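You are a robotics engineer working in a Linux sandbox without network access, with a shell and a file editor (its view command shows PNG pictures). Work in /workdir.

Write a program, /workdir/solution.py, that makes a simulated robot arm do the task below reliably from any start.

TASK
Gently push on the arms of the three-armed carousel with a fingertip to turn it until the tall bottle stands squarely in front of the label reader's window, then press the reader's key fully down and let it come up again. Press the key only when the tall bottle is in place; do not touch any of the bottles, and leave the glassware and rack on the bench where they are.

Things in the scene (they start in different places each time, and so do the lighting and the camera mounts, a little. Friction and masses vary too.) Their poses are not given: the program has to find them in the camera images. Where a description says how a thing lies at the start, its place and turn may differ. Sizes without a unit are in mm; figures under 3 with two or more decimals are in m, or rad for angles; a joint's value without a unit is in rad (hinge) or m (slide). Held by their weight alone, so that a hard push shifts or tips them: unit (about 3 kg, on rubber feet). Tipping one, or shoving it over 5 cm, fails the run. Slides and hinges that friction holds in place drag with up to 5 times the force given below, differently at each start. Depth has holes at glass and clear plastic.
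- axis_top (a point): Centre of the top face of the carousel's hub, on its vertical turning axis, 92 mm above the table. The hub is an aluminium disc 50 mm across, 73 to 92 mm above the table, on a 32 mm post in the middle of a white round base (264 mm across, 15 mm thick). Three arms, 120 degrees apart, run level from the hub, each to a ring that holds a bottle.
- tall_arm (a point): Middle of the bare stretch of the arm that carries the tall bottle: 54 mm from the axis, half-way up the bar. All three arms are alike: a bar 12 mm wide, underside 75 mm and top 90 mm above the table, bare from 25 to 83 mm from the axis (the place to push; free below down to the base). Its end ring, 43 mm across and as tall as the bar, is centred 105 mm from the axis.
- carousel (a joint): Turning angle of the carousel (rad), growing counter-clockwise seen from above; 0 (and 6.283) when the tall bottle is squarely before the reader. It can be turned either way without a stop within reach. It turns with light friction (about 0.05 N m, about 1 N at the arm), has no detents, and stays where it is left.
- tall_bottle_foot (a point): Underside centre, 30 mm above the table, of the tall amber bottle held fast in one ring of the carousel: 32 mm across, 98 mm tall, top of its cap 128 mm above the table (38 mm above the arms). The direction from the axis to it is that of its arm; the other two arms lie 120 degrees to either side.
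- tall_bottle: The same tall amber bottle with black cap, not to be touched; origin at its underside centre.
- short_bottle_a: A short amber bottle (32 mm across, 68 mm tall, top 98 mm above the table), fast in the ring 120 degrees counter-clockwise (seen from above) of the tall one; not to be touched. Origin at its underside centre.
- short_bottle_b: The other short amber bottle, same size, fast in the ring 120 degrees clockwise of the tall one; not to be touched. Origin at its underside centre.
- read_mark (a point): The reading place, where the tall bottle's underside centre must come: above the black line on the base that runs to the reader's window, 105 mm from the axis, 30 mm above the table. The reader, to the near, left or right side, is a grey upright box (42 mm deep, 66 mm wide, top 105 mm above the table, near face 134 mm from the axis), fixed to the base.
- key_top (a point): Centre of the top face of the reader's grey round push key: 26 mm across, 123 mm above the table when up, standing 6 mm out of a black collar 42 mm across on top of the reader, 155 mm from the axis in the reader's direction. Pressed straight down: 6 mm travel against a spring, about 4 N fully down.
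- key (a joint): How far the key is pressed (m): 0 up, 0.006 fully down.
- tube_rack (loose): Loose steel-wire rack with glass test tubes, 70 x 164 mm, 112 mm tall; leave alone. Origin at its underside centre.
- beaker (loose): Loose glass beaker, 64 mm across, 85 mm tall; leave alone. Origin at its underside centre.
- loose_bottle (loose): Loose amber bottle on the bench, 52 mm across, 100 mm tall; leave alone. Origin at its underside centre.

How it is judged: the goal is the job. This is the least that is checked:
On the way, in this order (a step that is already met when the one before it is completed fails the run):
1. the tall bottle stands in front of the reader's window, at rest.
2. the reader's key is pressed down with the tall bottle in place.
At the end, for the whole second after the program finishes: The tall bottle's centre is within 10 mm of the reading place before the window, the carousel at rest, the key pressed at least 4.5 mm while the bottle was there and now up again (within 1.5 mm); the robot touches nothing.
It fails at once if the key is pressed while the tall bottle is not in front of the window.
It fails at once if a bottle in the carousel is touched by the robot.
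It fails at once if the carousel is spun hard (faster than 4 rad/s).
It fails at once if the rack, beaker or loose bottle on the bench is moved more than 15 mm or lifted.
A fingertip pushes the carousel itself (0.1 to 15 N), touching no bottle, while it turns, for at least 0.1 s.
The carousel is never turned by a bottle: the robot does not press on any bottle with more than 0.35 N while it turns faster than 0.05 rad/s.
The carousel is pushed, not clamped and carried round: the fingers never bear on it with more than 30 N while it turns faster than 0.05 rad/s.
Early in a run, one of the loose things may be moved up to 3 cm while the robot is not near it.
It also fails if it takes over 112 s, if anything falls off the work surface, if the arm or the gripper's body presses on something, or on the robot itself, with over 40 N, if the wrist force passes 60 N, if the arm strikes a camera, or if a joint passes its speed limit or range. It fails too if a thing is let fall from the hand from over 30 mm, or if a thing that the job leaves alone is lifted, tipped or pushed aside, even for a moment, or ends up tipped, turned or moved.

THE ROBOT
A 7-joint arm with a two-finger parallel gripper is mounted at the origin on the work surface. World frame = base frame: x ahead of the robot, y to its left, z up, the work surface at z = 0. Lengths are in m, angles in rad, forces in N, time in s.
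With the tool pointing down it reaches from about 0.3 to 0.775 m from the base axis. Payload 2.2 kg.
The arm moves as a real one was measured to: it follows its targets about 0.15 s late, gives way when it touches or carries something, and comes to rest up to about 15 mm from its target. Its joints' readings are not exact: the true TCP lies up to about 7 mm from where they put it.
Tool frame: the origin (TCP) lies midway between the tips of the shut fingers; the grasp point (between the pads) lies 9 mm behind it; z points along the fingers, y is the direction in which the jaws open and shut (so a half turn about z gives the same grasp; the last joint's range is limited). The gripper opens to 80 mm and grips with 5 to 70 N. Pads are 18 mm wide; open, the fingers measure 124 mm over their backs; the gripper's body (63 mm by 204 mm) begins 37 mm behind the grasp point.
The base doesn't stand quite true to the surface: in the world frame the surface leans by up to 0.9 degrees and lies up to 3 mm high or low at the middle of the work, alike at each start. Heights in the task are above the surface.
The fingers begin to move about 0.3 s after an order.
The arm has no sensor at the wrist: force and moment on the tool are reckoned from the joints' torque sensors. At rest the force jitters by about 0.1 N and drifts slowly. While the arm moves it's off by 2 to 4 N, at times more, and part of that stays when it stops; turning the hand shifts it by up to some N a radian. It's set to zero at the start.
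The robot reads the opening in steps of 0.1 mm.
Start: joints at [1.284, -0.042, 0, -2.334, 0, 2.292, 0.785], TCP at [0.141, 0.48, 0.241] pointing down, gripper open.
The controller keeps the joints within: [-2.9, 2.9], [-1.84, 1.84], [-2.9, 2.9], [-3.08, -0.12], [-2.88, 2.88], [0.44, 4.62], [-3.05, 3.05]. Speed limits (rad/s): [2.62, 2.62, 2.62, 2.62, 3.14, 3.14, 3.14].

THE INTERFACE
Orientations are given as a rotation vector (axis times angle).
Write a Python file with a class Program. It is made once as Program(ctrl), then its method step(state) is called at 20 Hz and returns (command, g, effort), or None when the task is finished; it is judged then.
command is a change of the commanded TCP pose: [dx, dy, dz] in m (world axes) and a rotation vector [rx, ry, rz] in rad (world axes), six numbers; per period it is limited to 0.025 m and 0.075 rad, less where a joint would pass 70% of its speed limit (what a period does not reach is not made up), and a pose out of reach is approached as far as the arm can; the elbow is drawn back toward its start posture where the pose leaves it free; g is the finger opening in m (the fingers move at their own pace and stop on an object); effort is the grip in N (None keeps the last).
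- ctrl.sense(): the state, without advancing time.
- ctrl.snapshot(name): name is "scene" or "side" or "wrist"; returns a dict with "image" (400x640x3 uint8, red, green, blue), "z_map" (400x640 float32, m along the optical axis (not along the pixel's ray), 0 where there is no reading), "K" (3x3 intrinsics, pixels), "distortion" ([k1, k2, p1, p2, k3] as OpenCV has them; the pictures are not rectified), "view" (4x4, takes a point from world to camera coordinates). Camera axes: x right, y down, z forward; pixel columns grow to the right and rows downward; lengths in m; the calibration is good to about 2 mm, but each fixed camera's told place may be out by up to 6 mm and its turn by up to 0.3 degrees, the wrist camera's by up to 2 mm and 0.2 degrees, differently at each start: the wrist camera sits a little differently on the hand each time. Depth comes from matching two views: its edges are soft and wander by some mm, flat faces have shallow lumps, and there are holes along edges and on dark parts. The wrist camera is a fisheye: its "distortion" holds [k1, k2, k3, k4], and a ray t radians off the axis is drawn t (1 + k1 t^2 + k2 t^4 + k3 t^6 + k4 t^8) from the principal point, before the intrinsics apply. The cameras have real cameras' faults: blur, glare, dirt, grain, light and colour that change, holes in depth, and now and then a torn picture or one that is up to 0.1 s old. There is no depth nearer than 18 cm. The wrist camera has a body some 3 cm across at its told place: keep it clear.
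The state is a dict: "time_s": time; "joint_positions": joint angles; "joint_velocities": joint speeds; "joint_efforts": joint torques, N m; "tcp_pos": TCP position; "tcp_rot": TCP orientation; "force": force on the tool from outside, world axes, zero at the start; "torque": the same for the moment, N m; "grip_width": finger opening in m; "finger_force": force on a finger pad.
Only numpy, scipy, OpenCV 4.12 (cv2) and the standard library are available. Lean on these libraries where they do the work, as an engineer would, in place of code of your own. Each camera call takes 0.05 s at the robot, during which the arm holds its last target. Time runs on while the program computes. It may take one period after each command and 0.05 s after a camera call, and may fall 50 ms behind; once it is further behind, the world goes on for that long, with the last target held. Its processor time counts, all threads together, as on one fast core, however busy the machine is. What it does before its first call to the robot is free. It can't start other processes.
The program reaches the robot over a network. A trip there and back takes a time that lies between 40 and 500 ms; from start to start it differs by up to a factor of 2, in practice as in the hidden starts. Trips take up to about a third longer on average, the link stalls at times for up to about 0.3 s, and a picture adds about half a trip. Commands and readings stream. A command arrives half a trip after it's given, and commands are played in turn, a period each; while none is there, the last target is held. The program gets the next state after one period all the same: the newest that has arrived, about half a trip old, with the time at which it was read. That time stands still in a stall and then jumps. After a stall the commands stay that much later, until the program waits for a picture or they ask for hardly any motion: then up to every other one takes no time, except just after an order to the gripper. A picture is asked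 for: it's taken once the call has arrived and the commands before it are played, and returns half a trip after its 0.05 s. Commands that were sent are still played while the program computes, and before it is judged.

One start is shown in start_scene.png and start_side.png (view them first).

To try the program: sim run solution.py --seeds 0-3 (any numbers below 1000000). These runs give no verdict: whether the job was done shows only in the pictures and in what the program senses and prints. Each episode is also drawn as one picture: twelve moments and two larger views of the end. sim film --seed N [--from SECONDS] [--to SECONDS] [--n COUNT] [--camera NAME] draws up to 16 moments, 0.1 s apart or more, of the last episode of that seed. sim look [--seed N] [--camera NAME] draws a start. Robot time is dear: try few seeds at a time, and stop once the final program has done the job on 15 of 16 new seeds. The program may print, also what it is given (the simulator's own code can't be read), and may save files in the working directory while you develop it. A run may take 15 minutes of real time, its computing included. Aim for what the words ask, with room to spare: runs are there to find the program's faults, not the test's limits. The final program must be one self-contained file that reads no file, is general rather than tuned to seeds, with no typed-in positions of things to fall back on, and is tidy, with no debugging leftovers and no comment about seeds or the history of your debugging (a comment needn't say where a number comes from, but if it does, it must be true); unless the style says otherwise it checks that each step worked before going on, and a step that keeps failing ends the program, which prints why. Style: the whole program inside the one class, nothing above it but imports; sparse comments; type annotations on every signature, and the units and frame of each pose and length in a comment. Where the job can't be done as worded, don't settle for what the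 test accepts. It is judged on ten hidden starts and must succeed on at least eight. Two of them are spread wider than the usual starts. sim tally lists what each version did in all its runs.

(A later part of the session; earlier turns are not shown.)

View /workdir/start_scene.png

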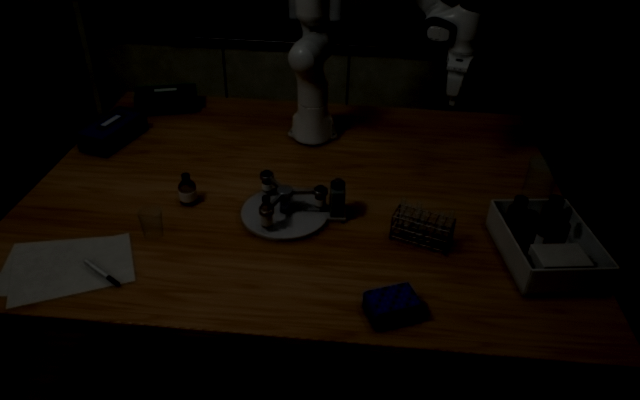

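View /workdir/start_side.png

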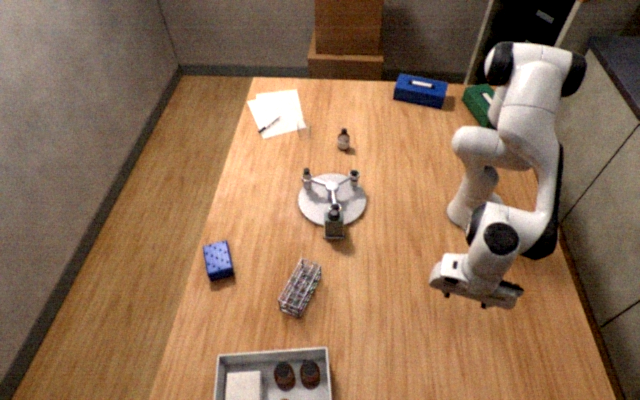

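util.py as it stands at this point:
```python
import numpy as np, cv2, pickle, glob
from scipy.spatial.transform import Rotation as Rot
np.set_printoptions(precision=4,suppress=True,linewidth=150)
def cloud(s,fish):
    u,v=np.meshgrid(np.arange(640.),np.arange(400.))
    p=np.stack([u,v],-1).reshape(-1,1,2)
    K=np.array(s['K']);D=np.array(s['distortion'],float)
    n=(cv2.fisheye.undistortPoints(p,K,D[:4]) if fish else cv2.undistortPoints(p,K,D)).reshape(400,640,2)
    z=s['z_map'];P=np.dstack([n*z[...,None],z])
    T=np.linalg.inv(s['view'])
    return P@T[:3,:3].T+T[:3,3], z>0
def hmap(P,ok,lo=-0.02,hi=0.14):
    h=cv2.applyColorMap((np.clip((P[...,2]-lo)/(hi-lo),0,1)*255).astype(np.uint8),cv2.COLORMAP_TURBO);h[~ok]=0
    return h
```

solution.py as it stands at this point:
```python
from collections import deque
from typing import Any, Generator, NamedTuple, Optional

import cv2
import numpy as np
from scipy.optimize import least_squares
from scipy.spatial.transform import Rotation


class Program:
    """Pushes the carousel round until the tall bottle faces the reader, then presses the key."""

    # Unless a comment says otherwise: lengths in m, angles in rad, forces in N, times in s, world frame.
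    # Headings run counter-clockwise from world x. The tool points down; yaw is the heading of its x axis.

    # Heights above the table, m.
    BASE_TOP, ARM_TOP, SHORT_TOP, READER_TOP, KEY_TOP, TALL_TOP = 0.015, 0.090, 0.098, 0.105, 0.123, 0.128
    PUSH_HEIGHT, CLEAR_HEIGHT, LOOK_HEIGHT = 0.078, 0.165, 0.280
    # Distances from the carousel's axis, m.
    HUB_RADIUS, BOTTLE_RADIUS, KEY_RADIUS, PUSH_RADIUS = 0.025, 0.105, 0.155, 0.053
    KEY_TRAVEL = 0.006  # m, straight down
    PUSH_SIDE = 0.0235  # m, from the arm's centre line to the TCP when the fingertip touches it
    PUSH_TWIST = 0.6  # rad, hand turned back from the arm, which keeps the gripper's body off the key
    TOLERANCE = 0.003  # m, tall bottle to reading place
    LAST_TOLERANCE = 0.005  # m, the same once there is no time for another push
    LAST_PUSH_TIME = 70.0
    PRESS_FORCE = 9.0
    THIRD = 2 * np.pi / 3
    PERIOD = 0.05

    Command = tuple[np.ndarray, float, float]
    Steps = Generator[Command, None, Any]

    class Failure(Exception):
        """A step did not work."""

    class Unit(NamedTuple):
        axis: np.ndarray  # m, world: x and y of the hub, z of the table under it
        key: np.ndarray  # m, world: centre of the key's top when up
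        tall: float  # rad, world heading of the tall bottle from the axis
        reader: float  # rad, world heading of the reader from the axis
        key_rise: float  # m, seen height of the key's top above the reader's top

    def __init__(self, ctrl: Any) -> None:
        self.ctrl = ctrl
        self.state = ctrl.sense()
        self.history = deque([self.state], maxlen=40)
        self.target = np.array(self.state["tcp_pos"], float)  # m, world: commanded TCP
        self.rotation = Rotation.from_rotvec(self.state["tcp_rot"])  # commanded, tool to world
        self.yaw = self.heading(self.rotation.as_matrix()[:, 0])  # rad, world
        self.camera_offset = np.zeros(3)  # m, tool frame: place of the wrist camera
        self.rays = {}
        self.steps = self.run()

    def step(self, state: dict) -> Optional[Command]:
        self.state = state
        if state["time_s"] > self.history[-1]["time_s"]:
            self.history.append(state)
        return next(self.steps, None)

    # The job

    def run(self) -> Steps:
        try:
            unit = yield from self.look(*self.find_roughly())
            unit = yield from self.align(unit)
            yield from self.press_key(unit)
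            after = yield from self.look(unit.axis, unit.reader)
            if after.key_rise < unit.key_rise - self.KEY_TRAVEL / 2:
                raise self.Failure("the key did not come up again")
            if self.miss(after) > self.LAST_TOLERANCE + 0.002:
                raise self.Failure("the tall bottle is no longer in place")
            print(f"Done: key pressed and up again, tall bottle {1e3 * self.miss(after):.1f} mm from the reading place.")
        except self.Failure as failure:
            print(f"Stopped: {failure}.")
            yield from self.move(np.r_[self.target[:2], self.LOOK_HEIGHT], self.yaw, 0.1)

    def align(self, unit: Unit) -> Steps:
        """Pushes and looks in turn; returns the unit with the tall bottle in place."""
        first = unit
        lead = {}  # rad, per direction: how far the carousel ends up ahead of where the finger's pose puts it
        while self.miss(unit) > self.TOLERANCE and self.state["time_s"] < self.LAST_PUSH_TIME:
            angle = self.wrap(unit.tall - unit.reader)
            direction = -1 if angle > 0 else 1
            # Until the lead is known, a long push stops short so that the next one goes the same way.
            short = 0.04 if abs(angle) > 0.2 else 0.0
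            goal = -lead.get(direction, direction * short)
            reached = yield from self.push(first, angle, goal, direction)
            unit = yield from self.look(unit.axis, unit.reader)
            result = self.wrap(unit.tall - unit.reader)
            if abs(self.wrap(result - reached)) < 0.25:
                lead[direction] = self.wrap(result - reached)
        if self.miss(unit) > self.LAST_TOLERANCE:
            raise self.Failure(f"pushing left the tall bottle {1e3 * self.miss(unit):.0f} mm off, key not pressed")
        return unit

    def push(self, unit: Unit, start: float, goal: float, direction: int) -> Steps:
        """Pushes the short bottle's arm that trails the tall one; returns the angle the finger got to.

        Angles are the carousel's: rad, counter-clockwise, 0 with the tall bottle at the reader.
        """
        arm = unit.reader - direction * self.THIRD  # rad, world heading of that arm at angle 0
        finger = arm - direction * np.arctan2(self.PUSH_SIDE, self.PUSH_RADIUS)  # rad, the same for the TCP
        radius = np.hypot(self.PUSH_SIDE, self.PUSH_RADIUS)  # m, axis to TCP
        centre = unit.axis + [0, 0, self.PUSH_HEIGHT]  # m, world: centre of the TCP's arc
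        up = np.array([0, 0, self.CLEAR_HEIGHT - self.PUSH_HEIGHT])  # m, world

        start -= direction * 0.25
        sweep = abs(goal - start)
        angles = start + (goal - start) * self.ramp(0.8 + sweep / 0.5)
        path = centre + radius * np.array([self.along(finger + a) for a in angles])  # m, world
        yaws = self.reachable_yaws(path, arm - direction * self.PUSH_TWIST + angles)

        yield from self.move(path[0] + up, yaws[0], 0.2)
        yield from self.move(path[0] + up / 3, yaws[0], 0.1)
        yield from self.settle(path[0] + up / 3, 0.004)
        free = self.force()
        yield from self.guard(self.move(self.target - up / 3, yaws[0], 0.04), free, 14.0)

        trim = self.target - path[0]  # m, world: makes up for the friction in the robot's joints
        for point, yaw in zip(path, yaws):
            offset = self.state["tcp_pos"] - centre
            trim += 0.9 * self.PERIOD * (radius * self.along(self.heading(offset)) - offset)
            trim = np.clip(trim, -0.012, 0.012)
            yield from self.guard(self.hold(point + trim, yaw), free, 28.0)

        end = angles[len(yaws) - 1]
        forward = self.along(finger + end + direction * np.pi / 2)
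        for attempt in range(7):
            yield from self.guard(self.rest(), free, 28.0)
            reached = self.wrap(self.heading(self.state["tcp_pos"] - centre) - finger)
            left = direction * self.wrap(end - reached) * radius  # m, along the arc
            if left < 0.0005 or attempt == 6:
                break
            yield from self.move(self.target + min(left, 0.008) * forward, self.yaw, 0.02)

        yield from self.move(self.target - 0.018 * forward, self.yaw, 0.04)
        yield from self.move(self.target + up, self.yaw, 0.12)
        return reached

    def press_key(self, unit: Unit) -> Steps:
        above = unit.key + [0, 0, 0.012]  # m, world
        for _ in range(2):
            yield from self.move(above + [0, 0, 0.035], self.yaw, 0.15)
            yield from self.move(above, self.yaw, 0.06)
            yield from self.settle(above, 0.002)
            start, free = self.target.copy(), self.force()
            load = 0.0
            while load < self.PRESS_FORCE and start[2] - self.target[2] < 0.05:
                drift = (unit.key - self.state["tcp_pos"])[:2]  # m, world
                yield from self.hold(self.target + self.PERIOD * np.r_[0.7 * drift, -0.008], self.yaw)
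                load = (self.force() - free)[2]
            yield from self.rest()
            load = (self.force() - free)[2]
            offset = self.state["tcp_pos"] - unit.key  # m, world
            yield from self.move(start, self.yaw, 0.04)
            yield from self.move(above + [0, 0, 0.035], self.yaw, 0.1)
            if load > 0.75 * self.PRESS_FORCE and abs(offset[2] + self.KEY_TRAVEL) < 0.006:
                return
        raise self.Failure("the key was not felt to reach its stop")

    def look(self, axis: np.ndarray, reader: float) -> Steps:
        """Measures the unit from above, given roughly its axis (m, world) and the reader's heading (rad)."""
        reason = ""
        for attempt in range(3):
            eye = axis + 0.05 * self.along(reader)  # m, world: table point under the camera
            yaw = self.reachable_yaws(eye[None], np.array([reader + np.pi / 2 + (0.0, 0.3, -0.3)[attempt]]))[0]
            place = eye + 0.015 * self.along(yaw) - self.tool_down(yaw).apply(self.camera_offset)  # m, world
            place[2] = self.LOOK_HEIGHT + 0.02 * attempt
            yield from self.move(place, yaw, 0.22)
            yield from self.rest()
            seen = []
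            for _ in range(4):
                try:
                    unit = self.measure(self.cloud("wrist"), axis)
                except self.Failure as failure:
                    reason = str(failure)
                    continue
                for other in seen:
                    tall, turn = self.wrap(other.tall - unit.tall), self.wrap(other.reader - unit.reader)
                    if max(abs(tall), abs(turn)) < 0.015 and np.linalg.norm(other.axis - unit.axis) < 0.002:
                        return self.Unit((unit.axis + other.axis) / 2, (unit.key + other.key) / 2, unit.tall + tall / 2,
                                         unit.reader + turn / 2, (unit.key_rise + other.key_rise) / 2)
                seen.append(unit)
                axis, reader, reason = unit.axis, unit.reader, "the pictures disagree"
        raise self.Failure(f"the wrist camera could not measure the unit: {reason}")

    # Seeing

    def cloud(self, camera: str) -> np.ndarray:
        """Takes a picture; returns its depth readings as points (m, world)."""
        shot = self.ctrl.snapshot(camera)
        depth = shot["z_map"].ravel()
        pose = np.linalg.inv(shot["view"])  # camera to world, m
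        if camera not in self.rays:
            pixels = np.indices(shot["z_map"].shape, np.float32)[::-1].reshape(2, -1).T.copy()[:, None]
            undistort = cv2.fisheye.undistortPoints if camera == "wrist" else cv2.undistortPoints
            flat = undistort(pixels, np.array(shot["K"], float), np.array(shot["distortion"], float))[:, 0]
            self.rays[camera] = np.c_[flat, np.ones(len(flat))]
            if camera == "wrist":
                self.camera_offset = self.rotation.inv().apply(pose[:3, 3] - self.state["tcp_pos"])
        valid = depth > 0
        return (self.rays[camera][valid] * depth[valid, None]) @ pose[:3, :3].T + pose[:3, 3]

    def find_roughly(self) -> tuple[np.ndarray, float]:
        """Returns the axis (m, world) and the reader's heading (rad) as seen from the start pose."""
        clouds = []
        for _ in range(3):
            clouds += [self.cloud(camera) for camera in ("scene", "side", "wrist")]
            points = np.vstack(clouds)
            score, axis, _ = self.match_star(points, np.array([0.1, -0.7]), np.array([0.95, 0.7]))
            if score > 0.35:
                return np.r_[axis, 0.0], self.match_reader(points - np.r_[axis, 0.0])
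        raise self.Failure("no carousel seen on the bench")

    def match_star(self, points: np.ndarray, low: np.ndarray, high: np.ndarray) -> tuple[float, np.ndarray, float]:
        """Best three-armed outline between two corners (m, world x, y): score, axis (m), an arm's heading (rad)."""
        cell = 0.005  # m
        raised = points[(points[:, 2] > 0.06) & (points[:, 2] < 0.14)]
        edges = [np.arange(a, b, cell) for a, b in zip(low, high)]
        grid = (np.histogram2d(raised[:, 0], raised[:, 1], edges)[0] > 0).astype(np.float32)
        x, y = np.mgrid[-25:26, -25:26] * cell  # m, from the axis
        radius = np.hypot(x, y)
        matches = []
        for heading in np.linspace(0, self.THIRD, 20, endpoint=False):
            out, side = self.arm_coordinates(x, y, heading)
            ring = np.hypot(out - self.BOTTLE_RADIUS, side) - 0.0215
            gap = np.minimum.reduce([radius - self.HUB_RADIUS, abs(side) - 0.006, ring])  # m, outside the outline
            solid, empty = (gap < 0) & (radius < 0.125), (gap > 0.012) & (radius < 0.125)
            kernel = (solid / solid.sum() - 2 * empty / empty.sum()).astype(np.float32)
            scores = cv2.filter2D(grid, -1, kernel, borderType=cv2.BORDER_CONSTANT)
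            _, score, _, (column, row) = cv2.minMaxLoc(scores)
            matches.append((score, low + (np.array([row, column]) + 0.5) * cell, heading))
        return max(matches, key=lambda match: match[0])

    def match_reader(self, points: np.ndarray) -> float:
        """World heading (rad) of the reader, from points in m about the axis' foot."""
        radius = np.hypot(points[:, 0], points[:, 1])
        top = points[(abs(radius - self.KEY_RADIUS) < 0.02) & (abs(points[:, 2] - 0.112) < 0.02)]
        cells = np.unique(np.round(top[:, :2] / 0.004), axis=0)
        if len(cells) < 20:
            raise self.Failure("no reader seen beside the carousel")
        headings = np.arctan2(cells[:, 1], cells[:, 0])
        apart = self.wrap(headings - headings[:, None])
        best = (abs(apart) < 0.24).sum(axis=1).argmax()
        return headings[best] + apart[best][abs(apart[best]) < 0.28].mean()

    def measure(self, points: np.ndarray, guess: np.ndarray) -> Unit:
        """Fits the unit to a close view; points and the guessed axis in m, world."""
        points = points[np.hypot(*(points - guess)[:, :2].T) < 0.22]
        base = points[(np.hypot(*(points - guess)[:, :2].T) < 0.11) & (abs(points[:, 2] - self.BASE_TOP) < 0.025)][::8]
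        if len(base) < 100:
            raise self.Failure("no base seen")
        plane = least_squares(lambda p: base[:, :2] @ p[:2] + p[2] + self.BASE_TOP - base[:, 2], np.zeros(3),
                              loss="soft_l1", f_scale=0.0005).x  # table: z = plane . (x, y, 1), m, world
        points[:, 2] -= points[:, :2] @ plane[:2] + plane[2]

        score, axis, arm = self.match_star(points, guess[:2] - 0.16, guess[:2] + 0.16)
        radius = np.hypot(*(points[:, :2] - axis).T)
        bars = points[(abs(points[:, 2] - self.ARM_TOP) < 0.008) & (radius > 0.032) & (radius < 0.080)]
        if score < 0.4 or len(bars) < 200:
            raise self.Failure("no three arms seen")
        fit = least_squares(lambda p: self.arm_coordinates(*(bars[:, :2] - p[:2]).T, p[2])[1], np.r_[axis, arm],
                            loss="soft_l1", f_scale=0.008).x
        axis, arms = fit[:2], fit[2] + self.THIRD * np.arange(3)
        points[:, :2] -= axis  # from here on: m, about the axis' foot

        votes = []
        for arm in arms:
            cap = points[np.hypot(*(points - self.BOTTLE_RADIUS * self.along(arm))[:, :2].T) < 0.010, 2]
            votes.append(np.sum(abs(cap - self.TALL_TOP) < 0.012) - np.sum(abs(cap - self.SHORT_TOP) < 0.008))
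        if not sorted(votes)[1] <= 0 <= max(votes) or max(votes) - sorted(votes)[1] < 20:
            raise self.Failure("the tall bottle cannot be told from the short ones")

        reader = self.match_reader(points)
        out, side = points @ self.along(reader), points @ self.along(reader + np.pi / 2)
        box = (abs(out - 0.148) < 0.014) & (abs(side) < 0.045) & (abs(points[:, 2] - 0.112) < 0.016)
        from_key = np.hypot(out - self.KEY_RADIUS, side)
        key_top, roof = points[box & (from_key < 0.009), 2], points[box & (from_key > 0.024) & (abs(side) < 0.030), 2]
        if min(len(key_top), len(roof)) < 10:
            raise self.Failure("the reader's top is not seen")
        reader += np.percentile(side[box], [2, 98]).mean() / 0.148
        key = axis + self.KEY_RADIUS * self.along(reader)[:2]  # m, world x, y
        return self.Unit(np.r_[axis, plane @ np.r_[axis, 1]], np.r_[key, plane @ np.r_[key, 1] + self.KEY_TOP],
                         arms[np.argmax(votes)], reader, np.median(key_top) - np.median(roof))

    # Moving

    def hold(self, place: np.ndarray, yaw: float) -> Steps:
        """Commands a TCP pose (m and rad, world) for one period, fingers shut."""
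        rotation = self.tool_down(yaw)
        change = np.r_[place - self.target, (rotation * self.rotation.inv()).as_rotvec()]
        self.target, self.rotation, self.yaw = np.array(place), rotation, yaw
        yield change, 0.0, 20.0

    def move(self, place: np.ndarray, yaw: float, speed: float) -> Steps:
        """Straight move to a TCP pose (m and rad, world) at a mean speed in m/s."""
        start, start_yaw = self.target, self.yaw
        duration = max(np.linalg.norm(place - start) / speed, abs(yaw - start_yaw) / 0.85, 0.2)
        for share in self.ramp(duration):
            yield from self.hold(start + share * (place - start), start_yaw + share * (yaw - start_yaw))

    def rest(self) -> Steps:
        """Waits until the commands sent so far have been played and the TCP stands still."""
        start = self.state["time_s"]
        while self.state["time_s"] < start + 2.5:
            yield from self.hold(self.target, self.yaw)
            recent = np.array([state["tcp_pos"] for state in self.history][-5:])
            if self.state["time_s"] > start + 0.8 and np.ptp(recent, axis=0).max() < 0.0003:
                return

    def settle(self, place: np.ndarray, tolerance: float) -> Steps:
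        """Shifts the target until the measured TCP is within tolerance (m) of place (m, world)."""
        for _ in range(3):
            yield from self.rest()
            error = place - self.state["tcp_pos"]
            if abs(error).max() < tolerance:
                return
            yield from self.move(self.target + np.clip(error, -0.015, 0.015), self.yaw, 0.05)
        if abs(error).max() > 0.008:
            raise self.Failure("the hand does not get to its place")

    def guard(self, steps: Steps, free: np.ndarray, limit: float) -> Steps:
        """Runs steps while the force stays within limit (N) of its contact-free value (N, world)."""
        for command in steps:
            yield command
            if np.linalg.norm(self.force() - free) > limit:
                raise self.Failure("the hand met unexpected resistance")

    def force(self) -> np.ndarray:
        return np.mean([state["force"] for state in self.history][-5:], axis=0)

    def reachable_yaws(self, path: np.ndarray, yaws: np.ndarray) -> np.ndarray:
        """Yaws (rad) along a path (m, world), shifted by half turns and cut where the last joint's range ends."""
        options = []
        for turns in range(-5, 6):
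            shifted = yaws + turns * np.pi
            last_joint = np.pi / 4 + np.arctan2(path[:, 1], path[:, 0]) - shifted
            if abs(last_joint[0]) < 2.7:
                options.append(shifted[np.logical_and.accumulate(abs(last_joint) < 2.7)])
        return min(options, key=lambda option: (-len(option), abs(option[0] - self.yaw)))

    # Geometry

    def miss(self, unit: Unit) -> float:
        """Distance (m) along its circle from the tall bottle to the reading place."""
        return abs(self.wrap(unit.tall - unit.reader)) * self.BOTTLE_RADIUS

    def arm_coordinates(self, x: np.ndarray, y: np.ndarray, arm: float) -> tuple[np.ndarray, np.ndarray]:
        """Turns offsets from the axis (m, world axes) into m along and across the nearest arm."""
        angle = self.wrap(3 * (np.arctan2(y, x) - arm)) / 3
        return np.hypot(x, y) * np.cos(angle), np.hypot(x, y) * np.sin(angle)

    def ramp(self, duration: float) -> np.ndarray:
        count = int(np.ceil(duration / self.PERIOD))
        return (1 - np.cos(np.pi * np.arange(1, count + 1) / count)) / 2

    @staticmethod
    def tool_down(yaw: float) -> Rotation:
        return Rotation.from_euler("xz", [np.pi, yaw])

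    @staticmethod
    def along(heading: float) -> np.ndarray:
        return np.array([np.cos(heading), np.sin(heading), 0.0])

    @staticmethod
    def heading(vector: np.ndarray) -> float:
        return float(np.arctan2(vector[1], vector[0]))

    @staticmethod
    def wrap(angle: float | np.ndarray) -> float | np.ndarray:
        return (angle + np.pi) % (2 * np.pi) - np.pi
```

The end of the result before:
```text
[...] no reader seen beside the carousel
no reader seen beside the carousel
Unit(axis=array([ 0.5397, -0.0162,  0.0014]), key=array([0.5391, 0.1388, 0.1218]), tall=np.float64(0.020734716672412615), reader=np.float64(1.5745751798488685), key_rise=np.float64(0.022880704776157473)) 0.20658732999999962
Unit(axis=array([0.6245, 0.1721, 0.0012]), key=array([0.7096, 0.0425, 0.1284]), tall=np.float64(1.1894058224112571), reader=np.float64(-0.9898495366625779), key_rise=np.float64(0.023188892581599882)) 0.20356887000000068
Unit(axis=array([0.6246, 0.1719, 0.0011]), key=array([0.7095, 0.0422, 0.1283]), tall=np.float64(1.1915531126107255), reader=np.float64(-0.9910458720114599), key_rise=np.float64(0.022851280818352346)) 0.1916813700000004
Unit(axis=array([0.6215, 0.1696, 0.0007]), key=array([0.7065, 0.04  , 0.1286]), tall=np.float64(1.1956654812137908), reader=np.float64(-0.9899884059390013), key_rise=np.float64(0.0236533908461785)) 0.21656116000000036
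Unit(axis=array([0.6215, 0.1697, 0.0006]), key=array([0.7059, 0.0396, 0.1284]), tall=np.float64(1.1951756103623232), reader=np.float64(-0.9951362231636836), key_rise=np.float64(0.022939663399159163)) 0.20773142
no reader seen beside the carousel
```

```bash
cd /workdir; cat solution.py devtail.py > dev.py; sim run dev.py --seeds 0
cat > an3.py <<'E'
from util import *
import sys
log,shots,ev=pickle.load(open(f'data/r_{sys.argv[1]}.pkl','rb'))
w=lambda a:(a+np.pi)%(2*np.pi)-np.pi
for e in ev:
    if e[0]=='push' and 'u' in sys.argv[2]:
        ax=e[3][0];print('push')
        for k in range(e[1]+30,e[2],8):
            st,t,y,_=log[k];o=st['tcp_pos']-ax;c=t-ax
            print('%.1f r %.1f z %.1f a %.3f | cmd r %.1f z %.1f a %.3f q7 %.2f'%(st['time_s'],1e3*np.hypot(*o[:2]),1e3*o[2],np.arctan2(o[1],o[0]),1e3*np.hypot(*c[:2]),1e3*c[2],np.arctan2(c[1],c[0]),st['joint_positions'][6]),st['force'].round(1))
    if e[0]=='press' and 'k' in sys.argv[2]:
        key=e[2][1];print('press')
        for k in range(e[1]+30,len(log),4):
            st,t,y,ph=log[k]
            if ph=='press': print('%.1f'%st['time_s'],((st['tcp_pos']-key)*1e3).round(1),((t-key)*1e3).round(1),st['force'].round(1))
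E
python3 an3.py -0.02338 uk
```

```text
seed 0: ran (51.8 s, 0.44 s of it while the program computed)
  peaks (forces smoothed over 0.04 s; joint_speed as a share of its limit): {'wrist_N': 15.82, 'joint_speed': 0.33}
  printed:
    5.7 look n=2 [ 0.5372 -0.0164  0.0027] d [ 14.7297 -18.8886   2.71  ] reader 1.571 (0.007) angle -1.551 rise 0.0225
    19.1 push -1.551 -> -0.040 reached -0.042
    21.6 look n=2 [ 0.5394 -0.0173  0.0023] d [ 2.1353 -0.8755 -0.391 ] reader 1.576 (0.004) angle -0.095 rise 0.0226
    33.7 push -0.095 -> 0.054 reached 0.054
    36.1 look n=2 [ 0.5391 -0.0173  0.0023] d [-0.2196 -0.0186  0.0273] reader 1.574 (-0.002) angle 0.026 rise 0.0224
    48.8 look n=2 [ 0.5393 -0.0173  0.0024] d [0.134  0.0093 0.0724] reader 1.576 (0.002) angle 0.025 rise 0.0224
    Done: key pressed and up again, tall bottle 2.6 mm from the reading place.
    tag -0.02338 t 48.8083
seed 0 drawn, picture: /workdir/pics/film_7_0.png
1 run
push
8.6 r 61.9 z 156.0 a -2.756 | cmd r 58.0 z 107.0 a -2.741 q7 0.49 [ 3.4 -4.4  1.2]
9.1 r 63.1 z 103.9 a -2.761 | cmd r 58.0 z 107.0 a -2.741 q7 0.46 [ 3.1 -4.6 -2.4]
9.4 r 60.2 z 104.5 a -2.740 | cmd r 58.0 z 107.0 a -2.741 q7 0.46 [ 3.5 -4.1 -0.7]
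9.8 r 60.1 z 104.2 a -2.748 | cmd r 58.0 z 104.2 a -2.741 q7 0.46 [ 4.2 -6.4 -0.2]
10.2 r 59.9 z 104.0 a -2.754 | cmd r 58.0 z 82.8 a -2.741 q7 0.46 [ 4.2 -5.7  0.1]
10.6 r 60.1 z 101.0 a -2.762 | cmd r 57.6 z 73.5 a -2.732 q7 0.46 [ 5.6 -5.9  0.8]
11.0 r 61.5 z 78.4 a -2.766 | cmd r 56.5 z 70.1 a -2.658 q7 0.46 [ 4.4 -4.8 -0.1]
11.4 r 61.5 z 73.7 a -2.758 | cmd r 55.4 z 70.9 a -2.510 q7 0.45 [ 4.9 -4.2 -0.9]
11.8 r 59.6 z 72.2 a -2.663 | cmd r 54.7 z 73.0 a -2.301 q7 0.35 [ 3.9 -3.  -1.8]
12.2 r 57.7 z 73.3 a -2.501 | cmd r 55.0 z 74.9 a -2.054 q7 0.21 [ 0.1 -0.6 -0.8]
12.6 r 58.5 z 73.3 a -2.352 | cmd r 55.5 z 76.6 a -1.789 q7 -0.00 [-2.4  1.  -1. ]
13.0 r 58.0 z 73.6 a -2.115 | cmd r 56.4 z 78.2 a -1.530 q7 -0.22 [-3.2 -1.3 -4. ]
13.4 r 57.8 z 74.0 a -1.839 | cmd r 57.3 z 79.7 a -1.298 q7 -0.48 [-6.3  0.  -2.9]
13.8 r 57.5 z 75.4 a -1.595 | cmd r 58.1 z 80.9 a -1.111 q7 -0.70 [-7.7 -2.  -3.4]
14.2 r 57.4 z 76.6 a -1.367 | cmd r 58.8 z 81.6 a -0.983 q7 -0.91 [-8.1 -2.9 -3.3]
14.6 r 57.6 z 77.0 a -1.220 | cmd r 59.2 z 82.0 a -0.922 q7 -1.04 [-9.3 -3.7 -4.2]
15.0 r 58.0 z 77.4 a -1.093 | cmd r 59.3 z 82.1 a -0.917 q7 -1.17 [-9.6 -2.5 -3.7]
15.4 r 58.4 z 77.7 a -1.057 | cmd r 59.3 z 82.1 a -0.917 q7 -1.22 [-10.   -3.5  -4.8]
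15.8 r 58.4 z 77.6 a -1.046 | cmd r 59.6 z 82.1 a -0.861 q7 -1.23 [-9.1 -2.9 -4.1]
16.2 r 58.4 z 77.6 a -1.040 | cmd r 59.7 z 82.1 a -0.852 q7 -1.23 [-10.4  -1.8  -2.4]
16.6 r 57.9 z 78.0 a -0.999 | cmd r 59.7 z 82.1 a -0.852 q7 -1.23 [-9.5 -2.4 -3.8]
17.0 r 57.8 z 78.0 a -0.990 | cmd r 59.7 z 82.1 a -0.842 q7 -1.24 [-10.5  -2.5  -3.5]
17.4 r 57.8 z 77.9 a -0.987 | cmd r 59.7 z 82.1 a -0.842 q7 -1.25 [-10.8  -3.2  -3. ]
17.9 r 57.7 z 78.0 a -0.982 | cmd r 59.7 z 82.1 a -0.849 q7 -1.25 [-12.   -2.9  -4.9]
18.2 r 57.7 z 78.0 a -0.981 | cmd r 59.9 z 82.1 a -1.137 q7 -1.25 [-11.3  -3.   -4.2]
18.6 r 58.9 z 78.2 a -0.988 | cmd r 60.0 z 121.0 a -1.144 q7 -1.26 [-6.5  0.4 -1.3]
19.0 r 64.1 z 78.5 a -1.075 | cmd r 60.0 z 169.1 a -1.144 q7 -1.28 [-4.   0.  -1.5]
push
24.5 r 36.3 z 219.3 a 0.100 | cmd r 54.5 z 168.6 a -1.238 q7 -1.70 [-9.  -2.7 -1.8]
24.9 r 36.1 z 193.5 a -0.824 | cmd r 58.0 z 150.5 a -1.285 q7 -1.40 [-5.6 -1.   1.8]
25.3 r 55.7 z 168.2 a -1.292 | cmd r 58.0 z 107.0 a -1.285 q7 -1.12 [-5.7  3.  -0.3]
25.7 r 58.1 z 151.3 a -1.358 | cmd r 58.0 z 107.0 a -1.285 q7 -1.07 [-4.2  2.   2.9]
26.1 r 58.1 z 103.2 a -1.374 | cmd r 58.0 z 107.0 a -1.285 q7 -1.07 [-2.7  0.8 -1. ]
26.4 r 58.7 z 104.1 a -1.334 | cmd r 58.0 z 107.0 a -1.285 q7 -1.07 [-5.2 -0.6 -1.3]
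26.9 r 58.4 z 103.9 a -1.333 | cmd r 58.0 z 91.0 a -1.285 q7 -1.07 [-5.5 -1.9 -1.3]
27.3 r 58.0 z 103.8 a -1.331 | cmd r 58.0 z 76.8 a -1.285 q7 -1.07 [-3.2  0.  -1.7]
27.7 r 57.6 z 93.2 a -1.348 | cmd r 58.0 z 68.8 a -1.213 q7 -1.07 [-3.8  0.4  0.2]
28.1 r 57.3 z 76.7 a -1.355 | cmd r 58.2 z 67.4 a -1.068 q7 -1.07 [-3.5  0.1  0.9]
28.4 r 54.7 z 71.4 a -1.327 | cmd r 59.0 z 69.0 a -0.939 q7 -1.07 [-4.3  0.3  0.3]
28.9 r 54.8 z 68.9 a -1.131 | cmd r 59.9 z 71.5 a -0.901 q7 -1.20 [-5.5 -2.1  0. ]
29.3 r 56.0 z 69.0 a -1.032 | cmd r 59.9 z 71.5 a -0.901 q7 -1.30 [-7.9 -1.2 -0.9]
29.7 r 57.1 z 69.3 a -1.018 | cmd r 59.9 z 71.5 a -0.901 q7 -1.36 [-8.8 -2.7 -4. ]
30.1 r 57.1 z 69.3 a -1.018 | cmd r 60.3 z 71.5 a -0.779 q7 -1.37 [-9.6 -1.9 -2.6]
30.5 r 57.1 z 69.3 a -1.017 | cmd r 60.3 z 71.5 a -0.774 q7 -1.37 [-8.9 -1.7 -2.3]
30.9 r 57.2 z 69.7 a -0.941 | cmd r 60.3 z 71.5 a -0.774 q7 -1.37 [-11.9  -3.2  -0. ]
31.3 r 57.4 z 69.9 a -0.908 | cmd r 60.4 z 71.5 a -0.764 q7 -1.37 [-10.5  -3.4  -1.1]
31.6 r 57.4 z 69.9 a -0.908 | cmd r 60.4 z 71.5 a -0.754 q7 -1.37 [-10.8  -3.5  -1.2]
32.1 r 57.3 z 70.0 a -0.904 | cmd r 60.4 z 71.5 a -0.754 q7 -1.37 [-10.7  -3.4  -1.3]
32.5 r 57.1 z 69.9 a -0.887 | cmd r 60.2 z 71.5 a -0.782 q7 -1.37 [-11.7  -2.6  -0.3]
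32.9 r 57.1 z 69.9 a -0.886 | cmd r 60.7 z 71.5 a -1.052 q7 -1.37 [-12.3  -2.7   0. ]
33.2 r 59.1 z 70.0 a -0.917 | cmd r 60.7 z 119.6 a -1.052 q7 -1.37 [-6.5 -0.9 -0.8]
press
38.9 [-0.3 -2.8 50.3] [ 0.   0.  14.3] [-7.2 -5.3 -0.4]
39.1 [-2.7 -0.2 46.6] [ 0.  0. 12.] [-9.6 -4.1  0.9]
39.3 [-3.6 -0.4 39.5] [ 0.  0. 12.] [-9.4 -7.7  1. ]
39.5 [-4.3 -0.5 17.5] [ 0.  0. 12.] [-7.6 -6.3  1.2]
39.7 [-3.6 -0.2  9.5] [ 0.  0. 12.] [-8.6 -7.   1.8]
40.0 [-3.2 -0.2  9.6] [ 0.  0. 12.] [-9.  -5.8  1.2]
40.1 [-3.2 -0.3  9.5] [ 3.2  0.2 14.4] [-9.2 -6.5  0. ]
40.3 [-3.1 -0.5  9.5] [ 3.2  0.2 14.4] [-9.1 -6.7  0.7]
40.5 [-3.1 -0.7  9.4] [ 3.2  0.2 14.4] [-9.  -5.7  0.9]
40.7 [-1.4 -0.7 10.6] [ 3.2  0.2 14.4] [-10.5  -7.2  -0.1]
40.9 [ 0.3 -0.7 11.9] [ 3.2  0.2 14.4] [-11.3  -5.6  -0.2]
41.1 [ 0.3 -0.7 11.9] [ 3.2  0.3 13.2] [-11.   -5.7  -0.5]
41.3 [ 0.3 -0.9 11.8] [ 3.1  0.4 11.6] [-9.2 -6.1 -0.9]
41.5 [ 0.3 -1.  11.8] [ 3.1  0.5 10. ] [-9.6 -5.3 -0.9]
41.7 [ 0.3 -1.  11.8] [3.  0.7 8.4] [-9.9 -5.  -1.1]
41.9 [ 0.3 -1.  11.7] [3.  0.8 6.8] [-9.3 -5.6 -1.1]
42.2 [ 0.1 -1.  11.2] [3.  1.  5.2] [-8.8 -6.4 -1.6]
42.3 [-0.4 -1.1  9.6] [3.  1.1 3.6] [-9.2 -8.   0.9]
42.5 [-0.9 -1.1  8.1] [3.1 1.3 2. ] [-8.9 -7.2  2.2]
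42.8 [-0.9 -1.   6.6] [3.2 1.4 0.4] [-7.7 -7.   0.9]
43.0 [-0.8 -1.   5.5] [ 3.3  1.6 -1.2] [-8.8 -7.1  2.3]
43.1 [-0.8 -1.   4.9] [ 3.5  1.7 -2.8] [-8.4 -7.8  2.8]
43.3 [-0.8 -1.   3.6] [ 3.6  1.9 -4.4] [-9.4 -6.2  2.6]
43.5 [-0.8 -1.   2.5] [ 3.7  2.  -6. ] [-11.1  -6.7   2.9]
43.8 [-0.8 -1.   1.3] [ 3.8  2.1 -7.6] [-11.7  -6.6   4.6]
43.9 [-0.8 -1.   0.7] [ 3.9  2.3 -9.2] [-10.2  -7.5   3.6]
44.2 [-0.8 -1.  -0.4] [  4.    2.4 -10.8] [-11.1  -9.8   5.5]
44.4 [-0.8 -1.  -0.4] [  4.1   2.5 -12.4] [-11.6  -9.6   6. ]
44.6 [-0.8 -1.  -0.5] [  4.2   2.7 -14. ] [-12.   -9.6   7.7]
44.8 [-0.8 -0.9 -0.6] [  4.3   2.8 -15.6] [-12.9  -9.8   9.1]
45.0 [-0.8 -0.9 -0.7] [  4.4   2.8 -16. ] [-12.8 -10.   10.6]
45.1 [-0.8 -0.9 -0.7] [  4.4   2.8 -16. ] [-13.4 -10.7  11.8]
45.3 [-0.8 -0.9 -0.8] [  4.4   2.8 -16. ] [-13.9 -10.6  13.2]
45.5 [-0.8 -0.9 -0.8] [  4.4   2.8 -16. ] [-14.2 -10.9  14. ]
45.8 [-0.8 -0.9 -0.8] [  4.3   2.7 -14.8] [-14.4 -10.8  14.2]
46.0 [-0.8 -0.9 -0.8] [ 4.   2.  -6.6] [-14.2 -10.6  14.1]
46.1 [-0.8 -0.9 -0.8] [3.6 1.  5. ] [-14.5 -10.6  14.4]
46.3 [-0.8 -0.9 -0.8] [ 3.3  0.3 13.3] [-14.7 -10.5  14.4]
46.6 [-0.6 -0.9 -0.4] [ 2.6  0.2 20.6] [-14.2 -10.3   6.5]
46.8 [ 0.3 -0.8  2. ] [ 0.2  0.  45.4] [-11.1  -7.2   1.8]
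```

```bash
cd /workdir; cat > an4.py <<'E'
from util import *
import sys
from scipy.optimize import least_squares
out=[]
for tag in sys.argv[1:]:
  log,shots,ev=pickle.load(open(f'data/r_{tag}.pkl','rb'))
  ax,key,tall,rd=[e for e in ev if e[0]=='look'][-1][2][:4]
  s=shots[-1][1];P,ok=cloud(s,1);P=P[ok]
  r=np.hypot(*(P-ax)[:,:2].T);B=P[(r<.11)&(P[:,2]<.04)]
  w=least_squares(lambda p:B[:,:2]@p[:2]+p[2]+.015-B[:,2],np.zeros(3),loss='soft_l1',f_scale=.0005).x
  h=P[:,2]-P[:,:2]@w[:2]-w[2];d=np.hypot(*(P-key)[:,:2].T)
  al=lambda a:np.array([np.cos(a),np.sin(a),0])
  print('key profile',[round(1e3*float(np.median(h[(abs(d-x)<.001)&(h>.08)])),1) for x in np.arange(.001,.032,.002)])
  print('hub',np.median(h[(r<.015)&(h>.05)]),'caps',[np.median(h[(np.hypot(*(P-ax-.105*al(tall+k*2.0944))[:,:2].T)<.006)&(h>.08)]).round(4) for k in range(3)],'table',np.median(h[(abs(r-.17)<.02)&(h<.01)]))
  S=4;im=cv2.resize(s['image'][...,::-1],None,fx=S,fy=S,interpolation=cv2.INTER_CUBIC);im=cv2.convertScaleAbs(im,alpha=150/im.mean())
  n=np.r_[-w[:2],1]
  def dr(xy,z):
    Q=np.c_[xy[:,:2],xy[:,:2]@w[:2]+w[2]+.09]+(z-.09)*n;c=Q@s['view'][:3,:3].T+s['view'][:3,3]
    for u in cv2.fisheye.distortPoints((c[:,:2]/c[:,2:])[:,None],np.array(s['K']),np.array(s['distortion']))[:,0]: cv2.circle(im,tuple(((u+.5)*S).astype(int)),1,(0,0,255),-1)
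  C=np.array([al(a) for a in np.linspace(0,6.283,40)])
  dr(ax+.025*C,.092);dr(ax+.132*C,.015);dr(key+.013*C,.123);dr(key+.021*C,.117)
  for k in range(3): dr(ax+.105*al(tall+k*2.0944)+.0215*C,.09)
  t=np.linspace(-1,1,12)[:,None]
  for sg in(1,-1): dr(key+.021*t*al(rd)+sg*.033*al(rd+1.5708),.105);dr(key+.021*sg*al(rd)+t*.033*al(rd+1.5708),.105)
  out.append(im[:1150,500:2100])
cv2.imwrite('pics/a.png',out[0] if len(out)==1 else cv2.resize(np.vstack([np.hstack(out[i:i+2]) for i in range(0,len(out),2)]),None,fx=.6,fy=.6,interpolation=cv2.INTER_AREA))
E
python3 an4.py -0.02338; sim film --seed 0 --from 41.5 --to 47 --n 12 --camera wrist; ls -t pics | head -3
```

View /workdir/pics/a.png

```text
key profile [126.6, 126.8, 126.6, 127.1, 126.9, 125.5, 121.6, 117.5, 117.1, 116.0, 108.8, 104.2, 104.2, 104.5, 104.2, 102.9]
hub 0.09216205683876269 caps [np.float64(0.1279), np.float64(0.0983), np.float64(0.0978)] table -0.0004317014728801999
picture: /workdir/pics/part_1_0.png
part_1_0.png
a.png
film_7_0.png
```

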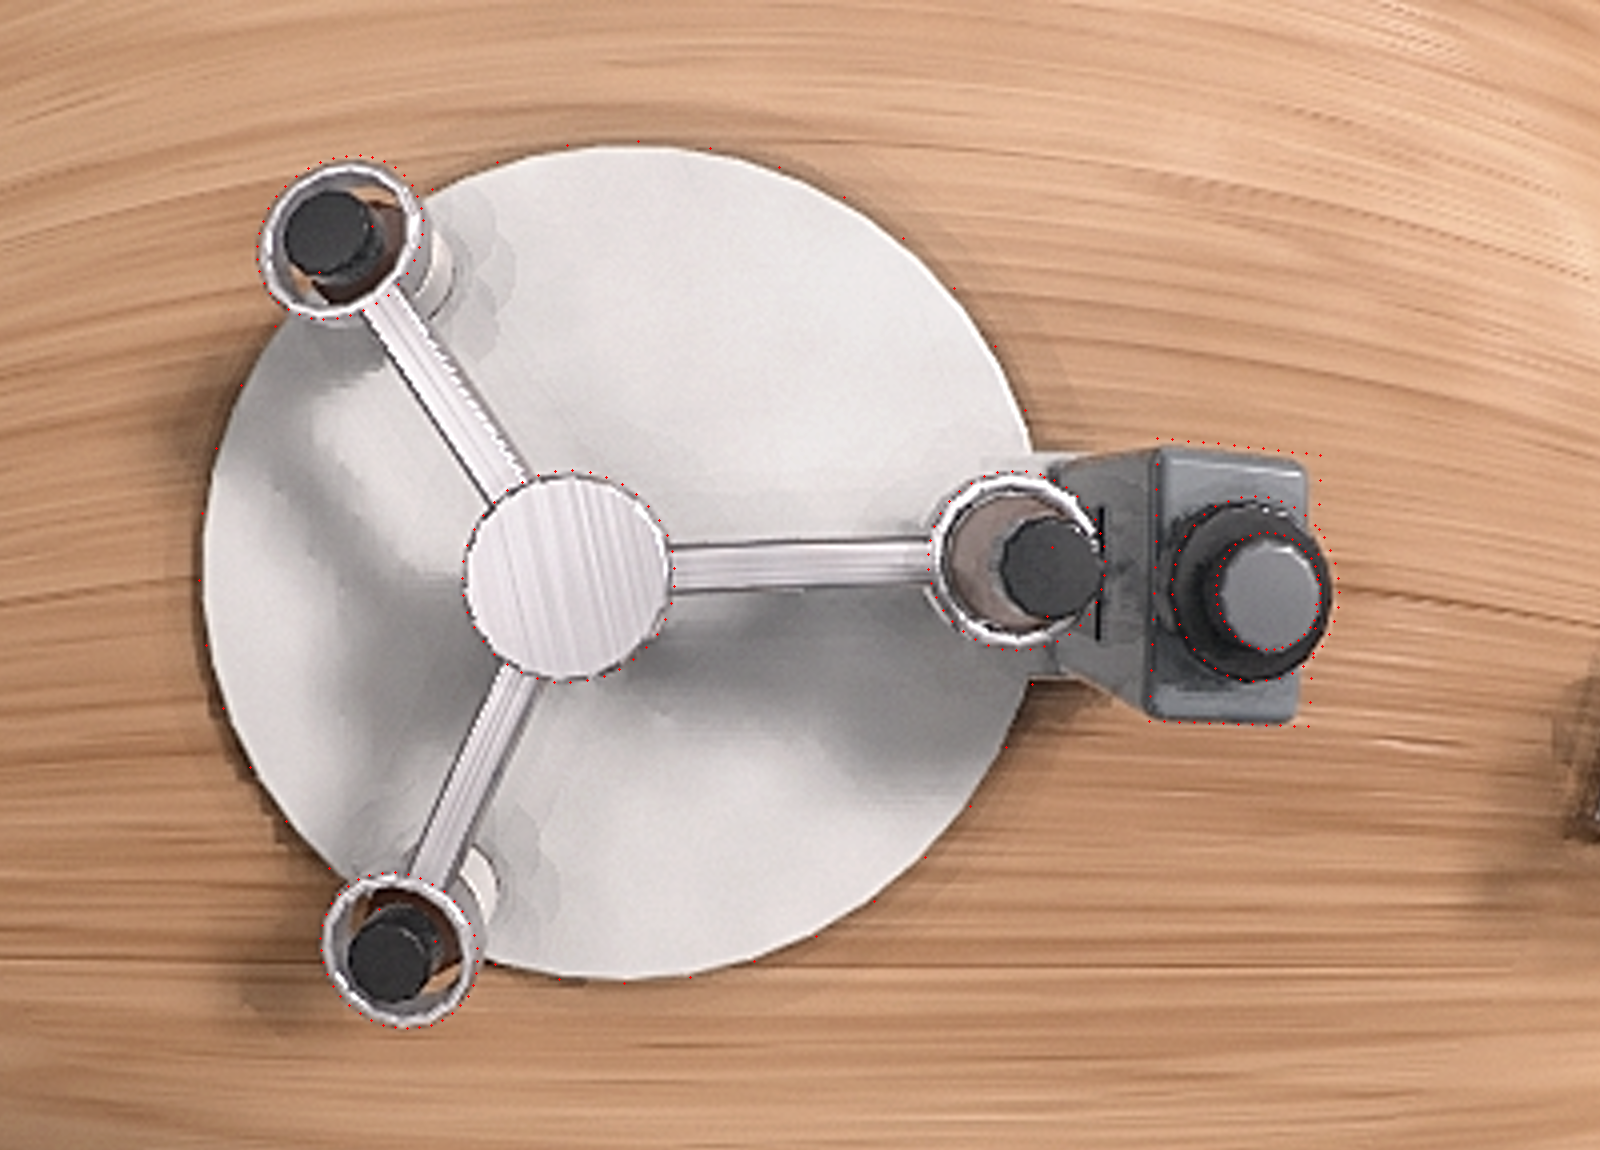

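View /workdir/pics/part_1_0.png

View /workdir/pics/film_7_0.png

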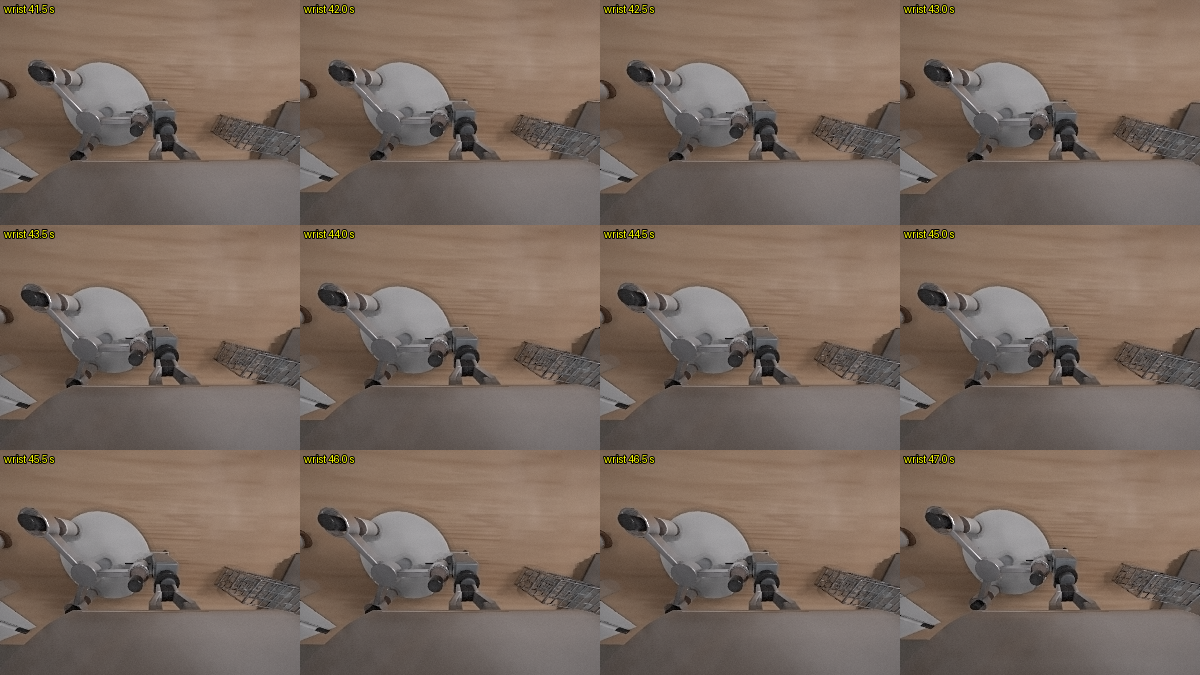

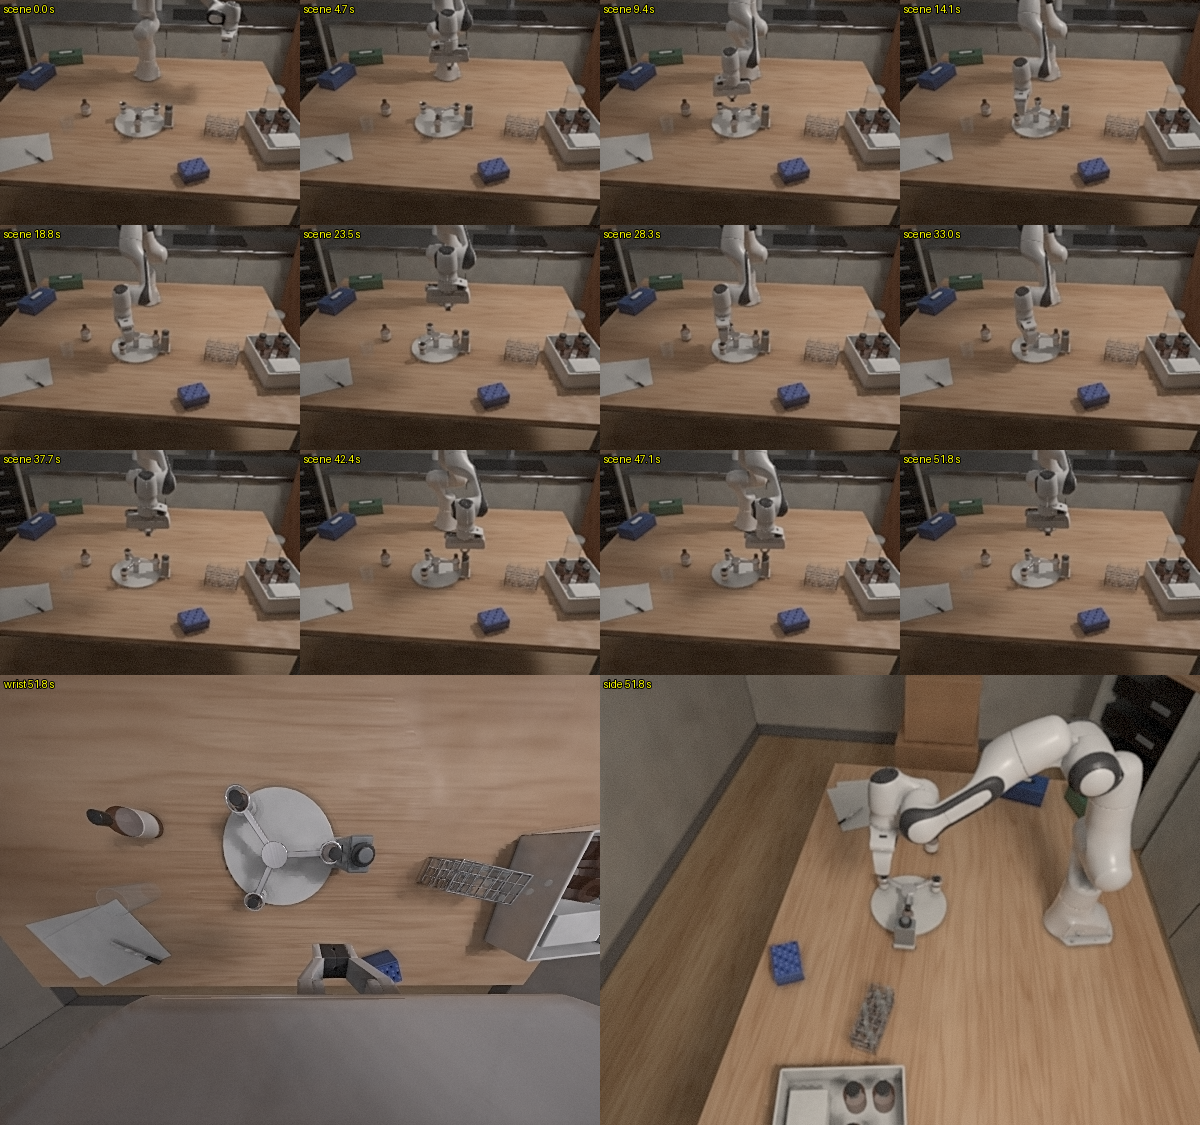

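```bash
cd /workdir; python3 - <<'E'
s=open('solution.py').read()
def rep(a,b):
    global s
    assert s.count(a)==1,a
    s=s.replace(a,b)
rep("BASE_TOP, ARM_TOP, SHORT_TOP, READER_TOP, KEY_TOP, TALL_TOP = 0.015, 0.090, 0.098, 0.105, 0.123, 0.128","BASE_TOP, ARM_TOP, SHORT_TOP, TALL_TOP = 0.015, 0.090, 0.098, 0.128")
rep("plane @ np.r_[key, 1] + self.KEY_TOP]","plane @ np.r_[key, 1] + np.median(key_top)]")
rep("PUSH_TWIST = 0.6","PUSH_TWIST = 0.7")
rep("LAST_PUSH_TIME = 70.0","LAST_PUSH_TIME = 66.0")
rep("PRESS_FORCE = 9.0","PRESS_FORCE = 7.5")
rep("""free, 14.0)

""","""free, 14.0)
        yield from self.guard(self.rest(), free, 14.0)

""")
rep("min(left, 0.008) * forward","min(0.9 * left + 0.0003, 0.008) * forward")
a=s.index("            load = 0.0\n");b=s.index("            yield from self.rest()\n            load")
s=s[:a]+'''            while start[2] - self.target[2] < 0.05:
                drift = (unit.key - self.state["tcp_pos"])[:2]  # m, world
                yield from self.hold(self.target + self.PERIOD * np.r_[0.5 * drift, -0.007], self.yaw)
                load = (self.force() - free)[2]
                if load > self.PRESS_FORCE * (1 if self.recent_travel()[2] < 0.0003 else 2):
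                    break
'''+s[b:]
rep("load > 0.75 * self.PRESS_FORCE and abs(offset[2] + self.KEY_TRAVEL) < 0.006","load > self.PRESS_FORCE and np.linalg.norm(offset + [0, 0, self.KEY_TRAVEL]) < 0.007")
rep('''            recent = np.array([state["tcp_pos"] for state in self.history][-5:])
''','')
rep("np.ptp(recent, axis=0).max()","self.recent_travel().max()")
rep('''    def force(self) -> np.ndarray:
''','''    def recent_travel(self) -> np.ndarray:
        """Range of the latest TCP readings (m, world axes)."""
        return np.ptp([state["tcp_pos"] for state in self.history], axis=0)

    def force(self) -> np.ndarray:
''')
rep('for state in self.history][-5:], axis=0)','for state in self.history], axis=0)')
rep("maxlen=40","maxlen=5")
open('solution.py','w').write(s)
E
cat >> devtail.py <<'E'
    def rest(s):
        yield from Base.rest(s)
        if s.phase=='press':
            print('  key rest',((s.state['tcp_pos']-s.ev[-1][2][1])*1e3).round(1),s.force().round(1))
            if PHOTO: s.ev.insert(-1,('photo',s.ctrl.c.snapshot('wrist')))
E
(cat solution.py devtail.py; echo PHOTO=1) > dev.py; sim run dev.py --seeds 1-3
```

```text
seed 1: ran (41.21 s, 0.33 s of it while the program computed)
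  peaks (forces smoothed over 0.04 s; joint_speed as a share of its limit): {'wrist_N': 9.29, 'joint_speed': 0.46}
  printed:
    5.7 look n=2 [ 0.6241  0.1687 -0.0001] d [ 31.6185 -13.7568  -0.1499] reader -0.995 (-0.100) angle 2.186 rise 0.0225
    20.1 push 2.186 -> 0.040 reached 0.048
    23.2 look n=2 [ 0.6253  0.1689 -0.0007] d [ 1.1818  0.1243 -0.5267] reader -0.996 (-0.000) angle -0.007 rise 0.0222
      key rest [-3.4  0.  10.7] [-3.1  0.2 -1. ]
      key rest [-0.7 -0.7 13.8] [-2.8  0.2 -1.9]
      key rest [-1.1 -0.5 -7.2] [-6.2 -1.3  9.8]
    38.4 look n=2 [ 0.6252  0.1684 -0.0006] d [-0.1285 -0.5139  0.0285] reader -0.993 (0.003) angle -0.012 rise 0.0224
    Done: key pressed and up again, tall bottle 1.2 mm from the reading place.
    tag -0.04187 t 38.35
seed 2: ran (66.01 s, 0.21 s of it while the program computed)
  peaks (forces smoothed over 0.04 s; joint_speed as a share of its limit): {'wrist_N': 14.1, 'joint_speed': 0.38}
  printed:
    6.4 look n=2 [0.6243 0.0667 0.0021] d [16.8319 -0.7865  2.0701] reader 2.029 (-0.037) angle -2.637 rise 0.0224
    22.1 push -2.637 -> -0.040 reached -0.042
    25.6 look n=2 [0.6263 0.0692 0.002 ] d [ 2.0053  2.4621 -0.0508] reader 2.026 (-0.003) angle -0.155 rise 0.0225
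    41.3 push -0.155 -> 0.113 reached 0.121
    45.1 look n=2 [0.6264 0.0691 0.0021] d [ 0.0972 -0.1194  0.0494] reader 2.025 (-0.001) angle 0.006 rise 0.0226
      key rest [-2.5 -2.4  9.6] [-1.7  0.6 -0.2]
      key rest [-0.2 -0.2 11.9] [-3.9  0.7 -0.6]
      key rest [-1.1 -0.4 -4.3] [-6.5 -0.3 13. ]
    62.6 look n=2 [0.6264 0.0689 0.0022] d [-0.0332 -0.1732  0.1765] reader 2.025 (0.000) angle 0.004 rise 0.0226
    Done: key pressed and up again, tall bottle 0.5 mm from the reading place.
    tag -0.00573 t 62.5583
seed 3: ran (77.02 s, 0.6 s of it while the program computed)
  peaks (forces smoothed over 0.04 s; joint_speed as a share of its limit): {'wrist_N': 12.88, 'joint_speed': 0.48}
  printed:
    8.0 look n=2 [ 0.5763 -0.1577  0.0036] d [ 23.8285 -10.1544   3.5588] reader -2.920 (0.054) angle 1.088 rise 0.0223
    22.9 push 1.088 -> 0.040 reached 0.045
    25.9 look n=2 [ 0.5784 -0.1577  0.0058] d [ 2.0779 -0.0029  2.2534] reader -2.916 (0.004) angle -0.035 rise 0.0222
    37.6 push -0.035 -> -0.000 reached 0.001
    40.1 look n=2 [ 0.5775 -0.1578  0.0032] d [-0.8721 -0.1518 -2.6489] reader -2.922 (-0.006) angle -0.029 rise 0.0223
    54.9 push -0.029 -> 0.030 reached 0.023
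    57.3 look n=2 [ 0.5776 -0.1581  0.0032] d [ 0.0303 -0.2868  0.079 ] reader -2.924 (-0.003) angle -0.024 rise 0.0224
      key rest [-2.8  1.5 10.3] [ 0.1 -0.2 -0.7]
      key rest [-0.3 -0.1 12.4] [-1.4  0.7 -2.7]
      key rest [-0.4 -0.  -6.9] [-4.   1.  10.4]
    73.8 look n=2 [ 0.5774 -0.158   0.0032] d [-0.1397  0.1313 -0.0295] reader -2.922 (0.002) angle -0.026 rise 0.0223
    Done: key pressed and up again, tall bottle 2.7 mm from the reading place.
    tag -0.00513 t 73.825
seed 1 drawn, picture: /workdir/pics/film_10_1.png
seed 2 drawn, picture: /workdir/pics/film_10_2.png
seed 3 drawn, picture: /workdir/pics/film_10_3.png
3 run
```

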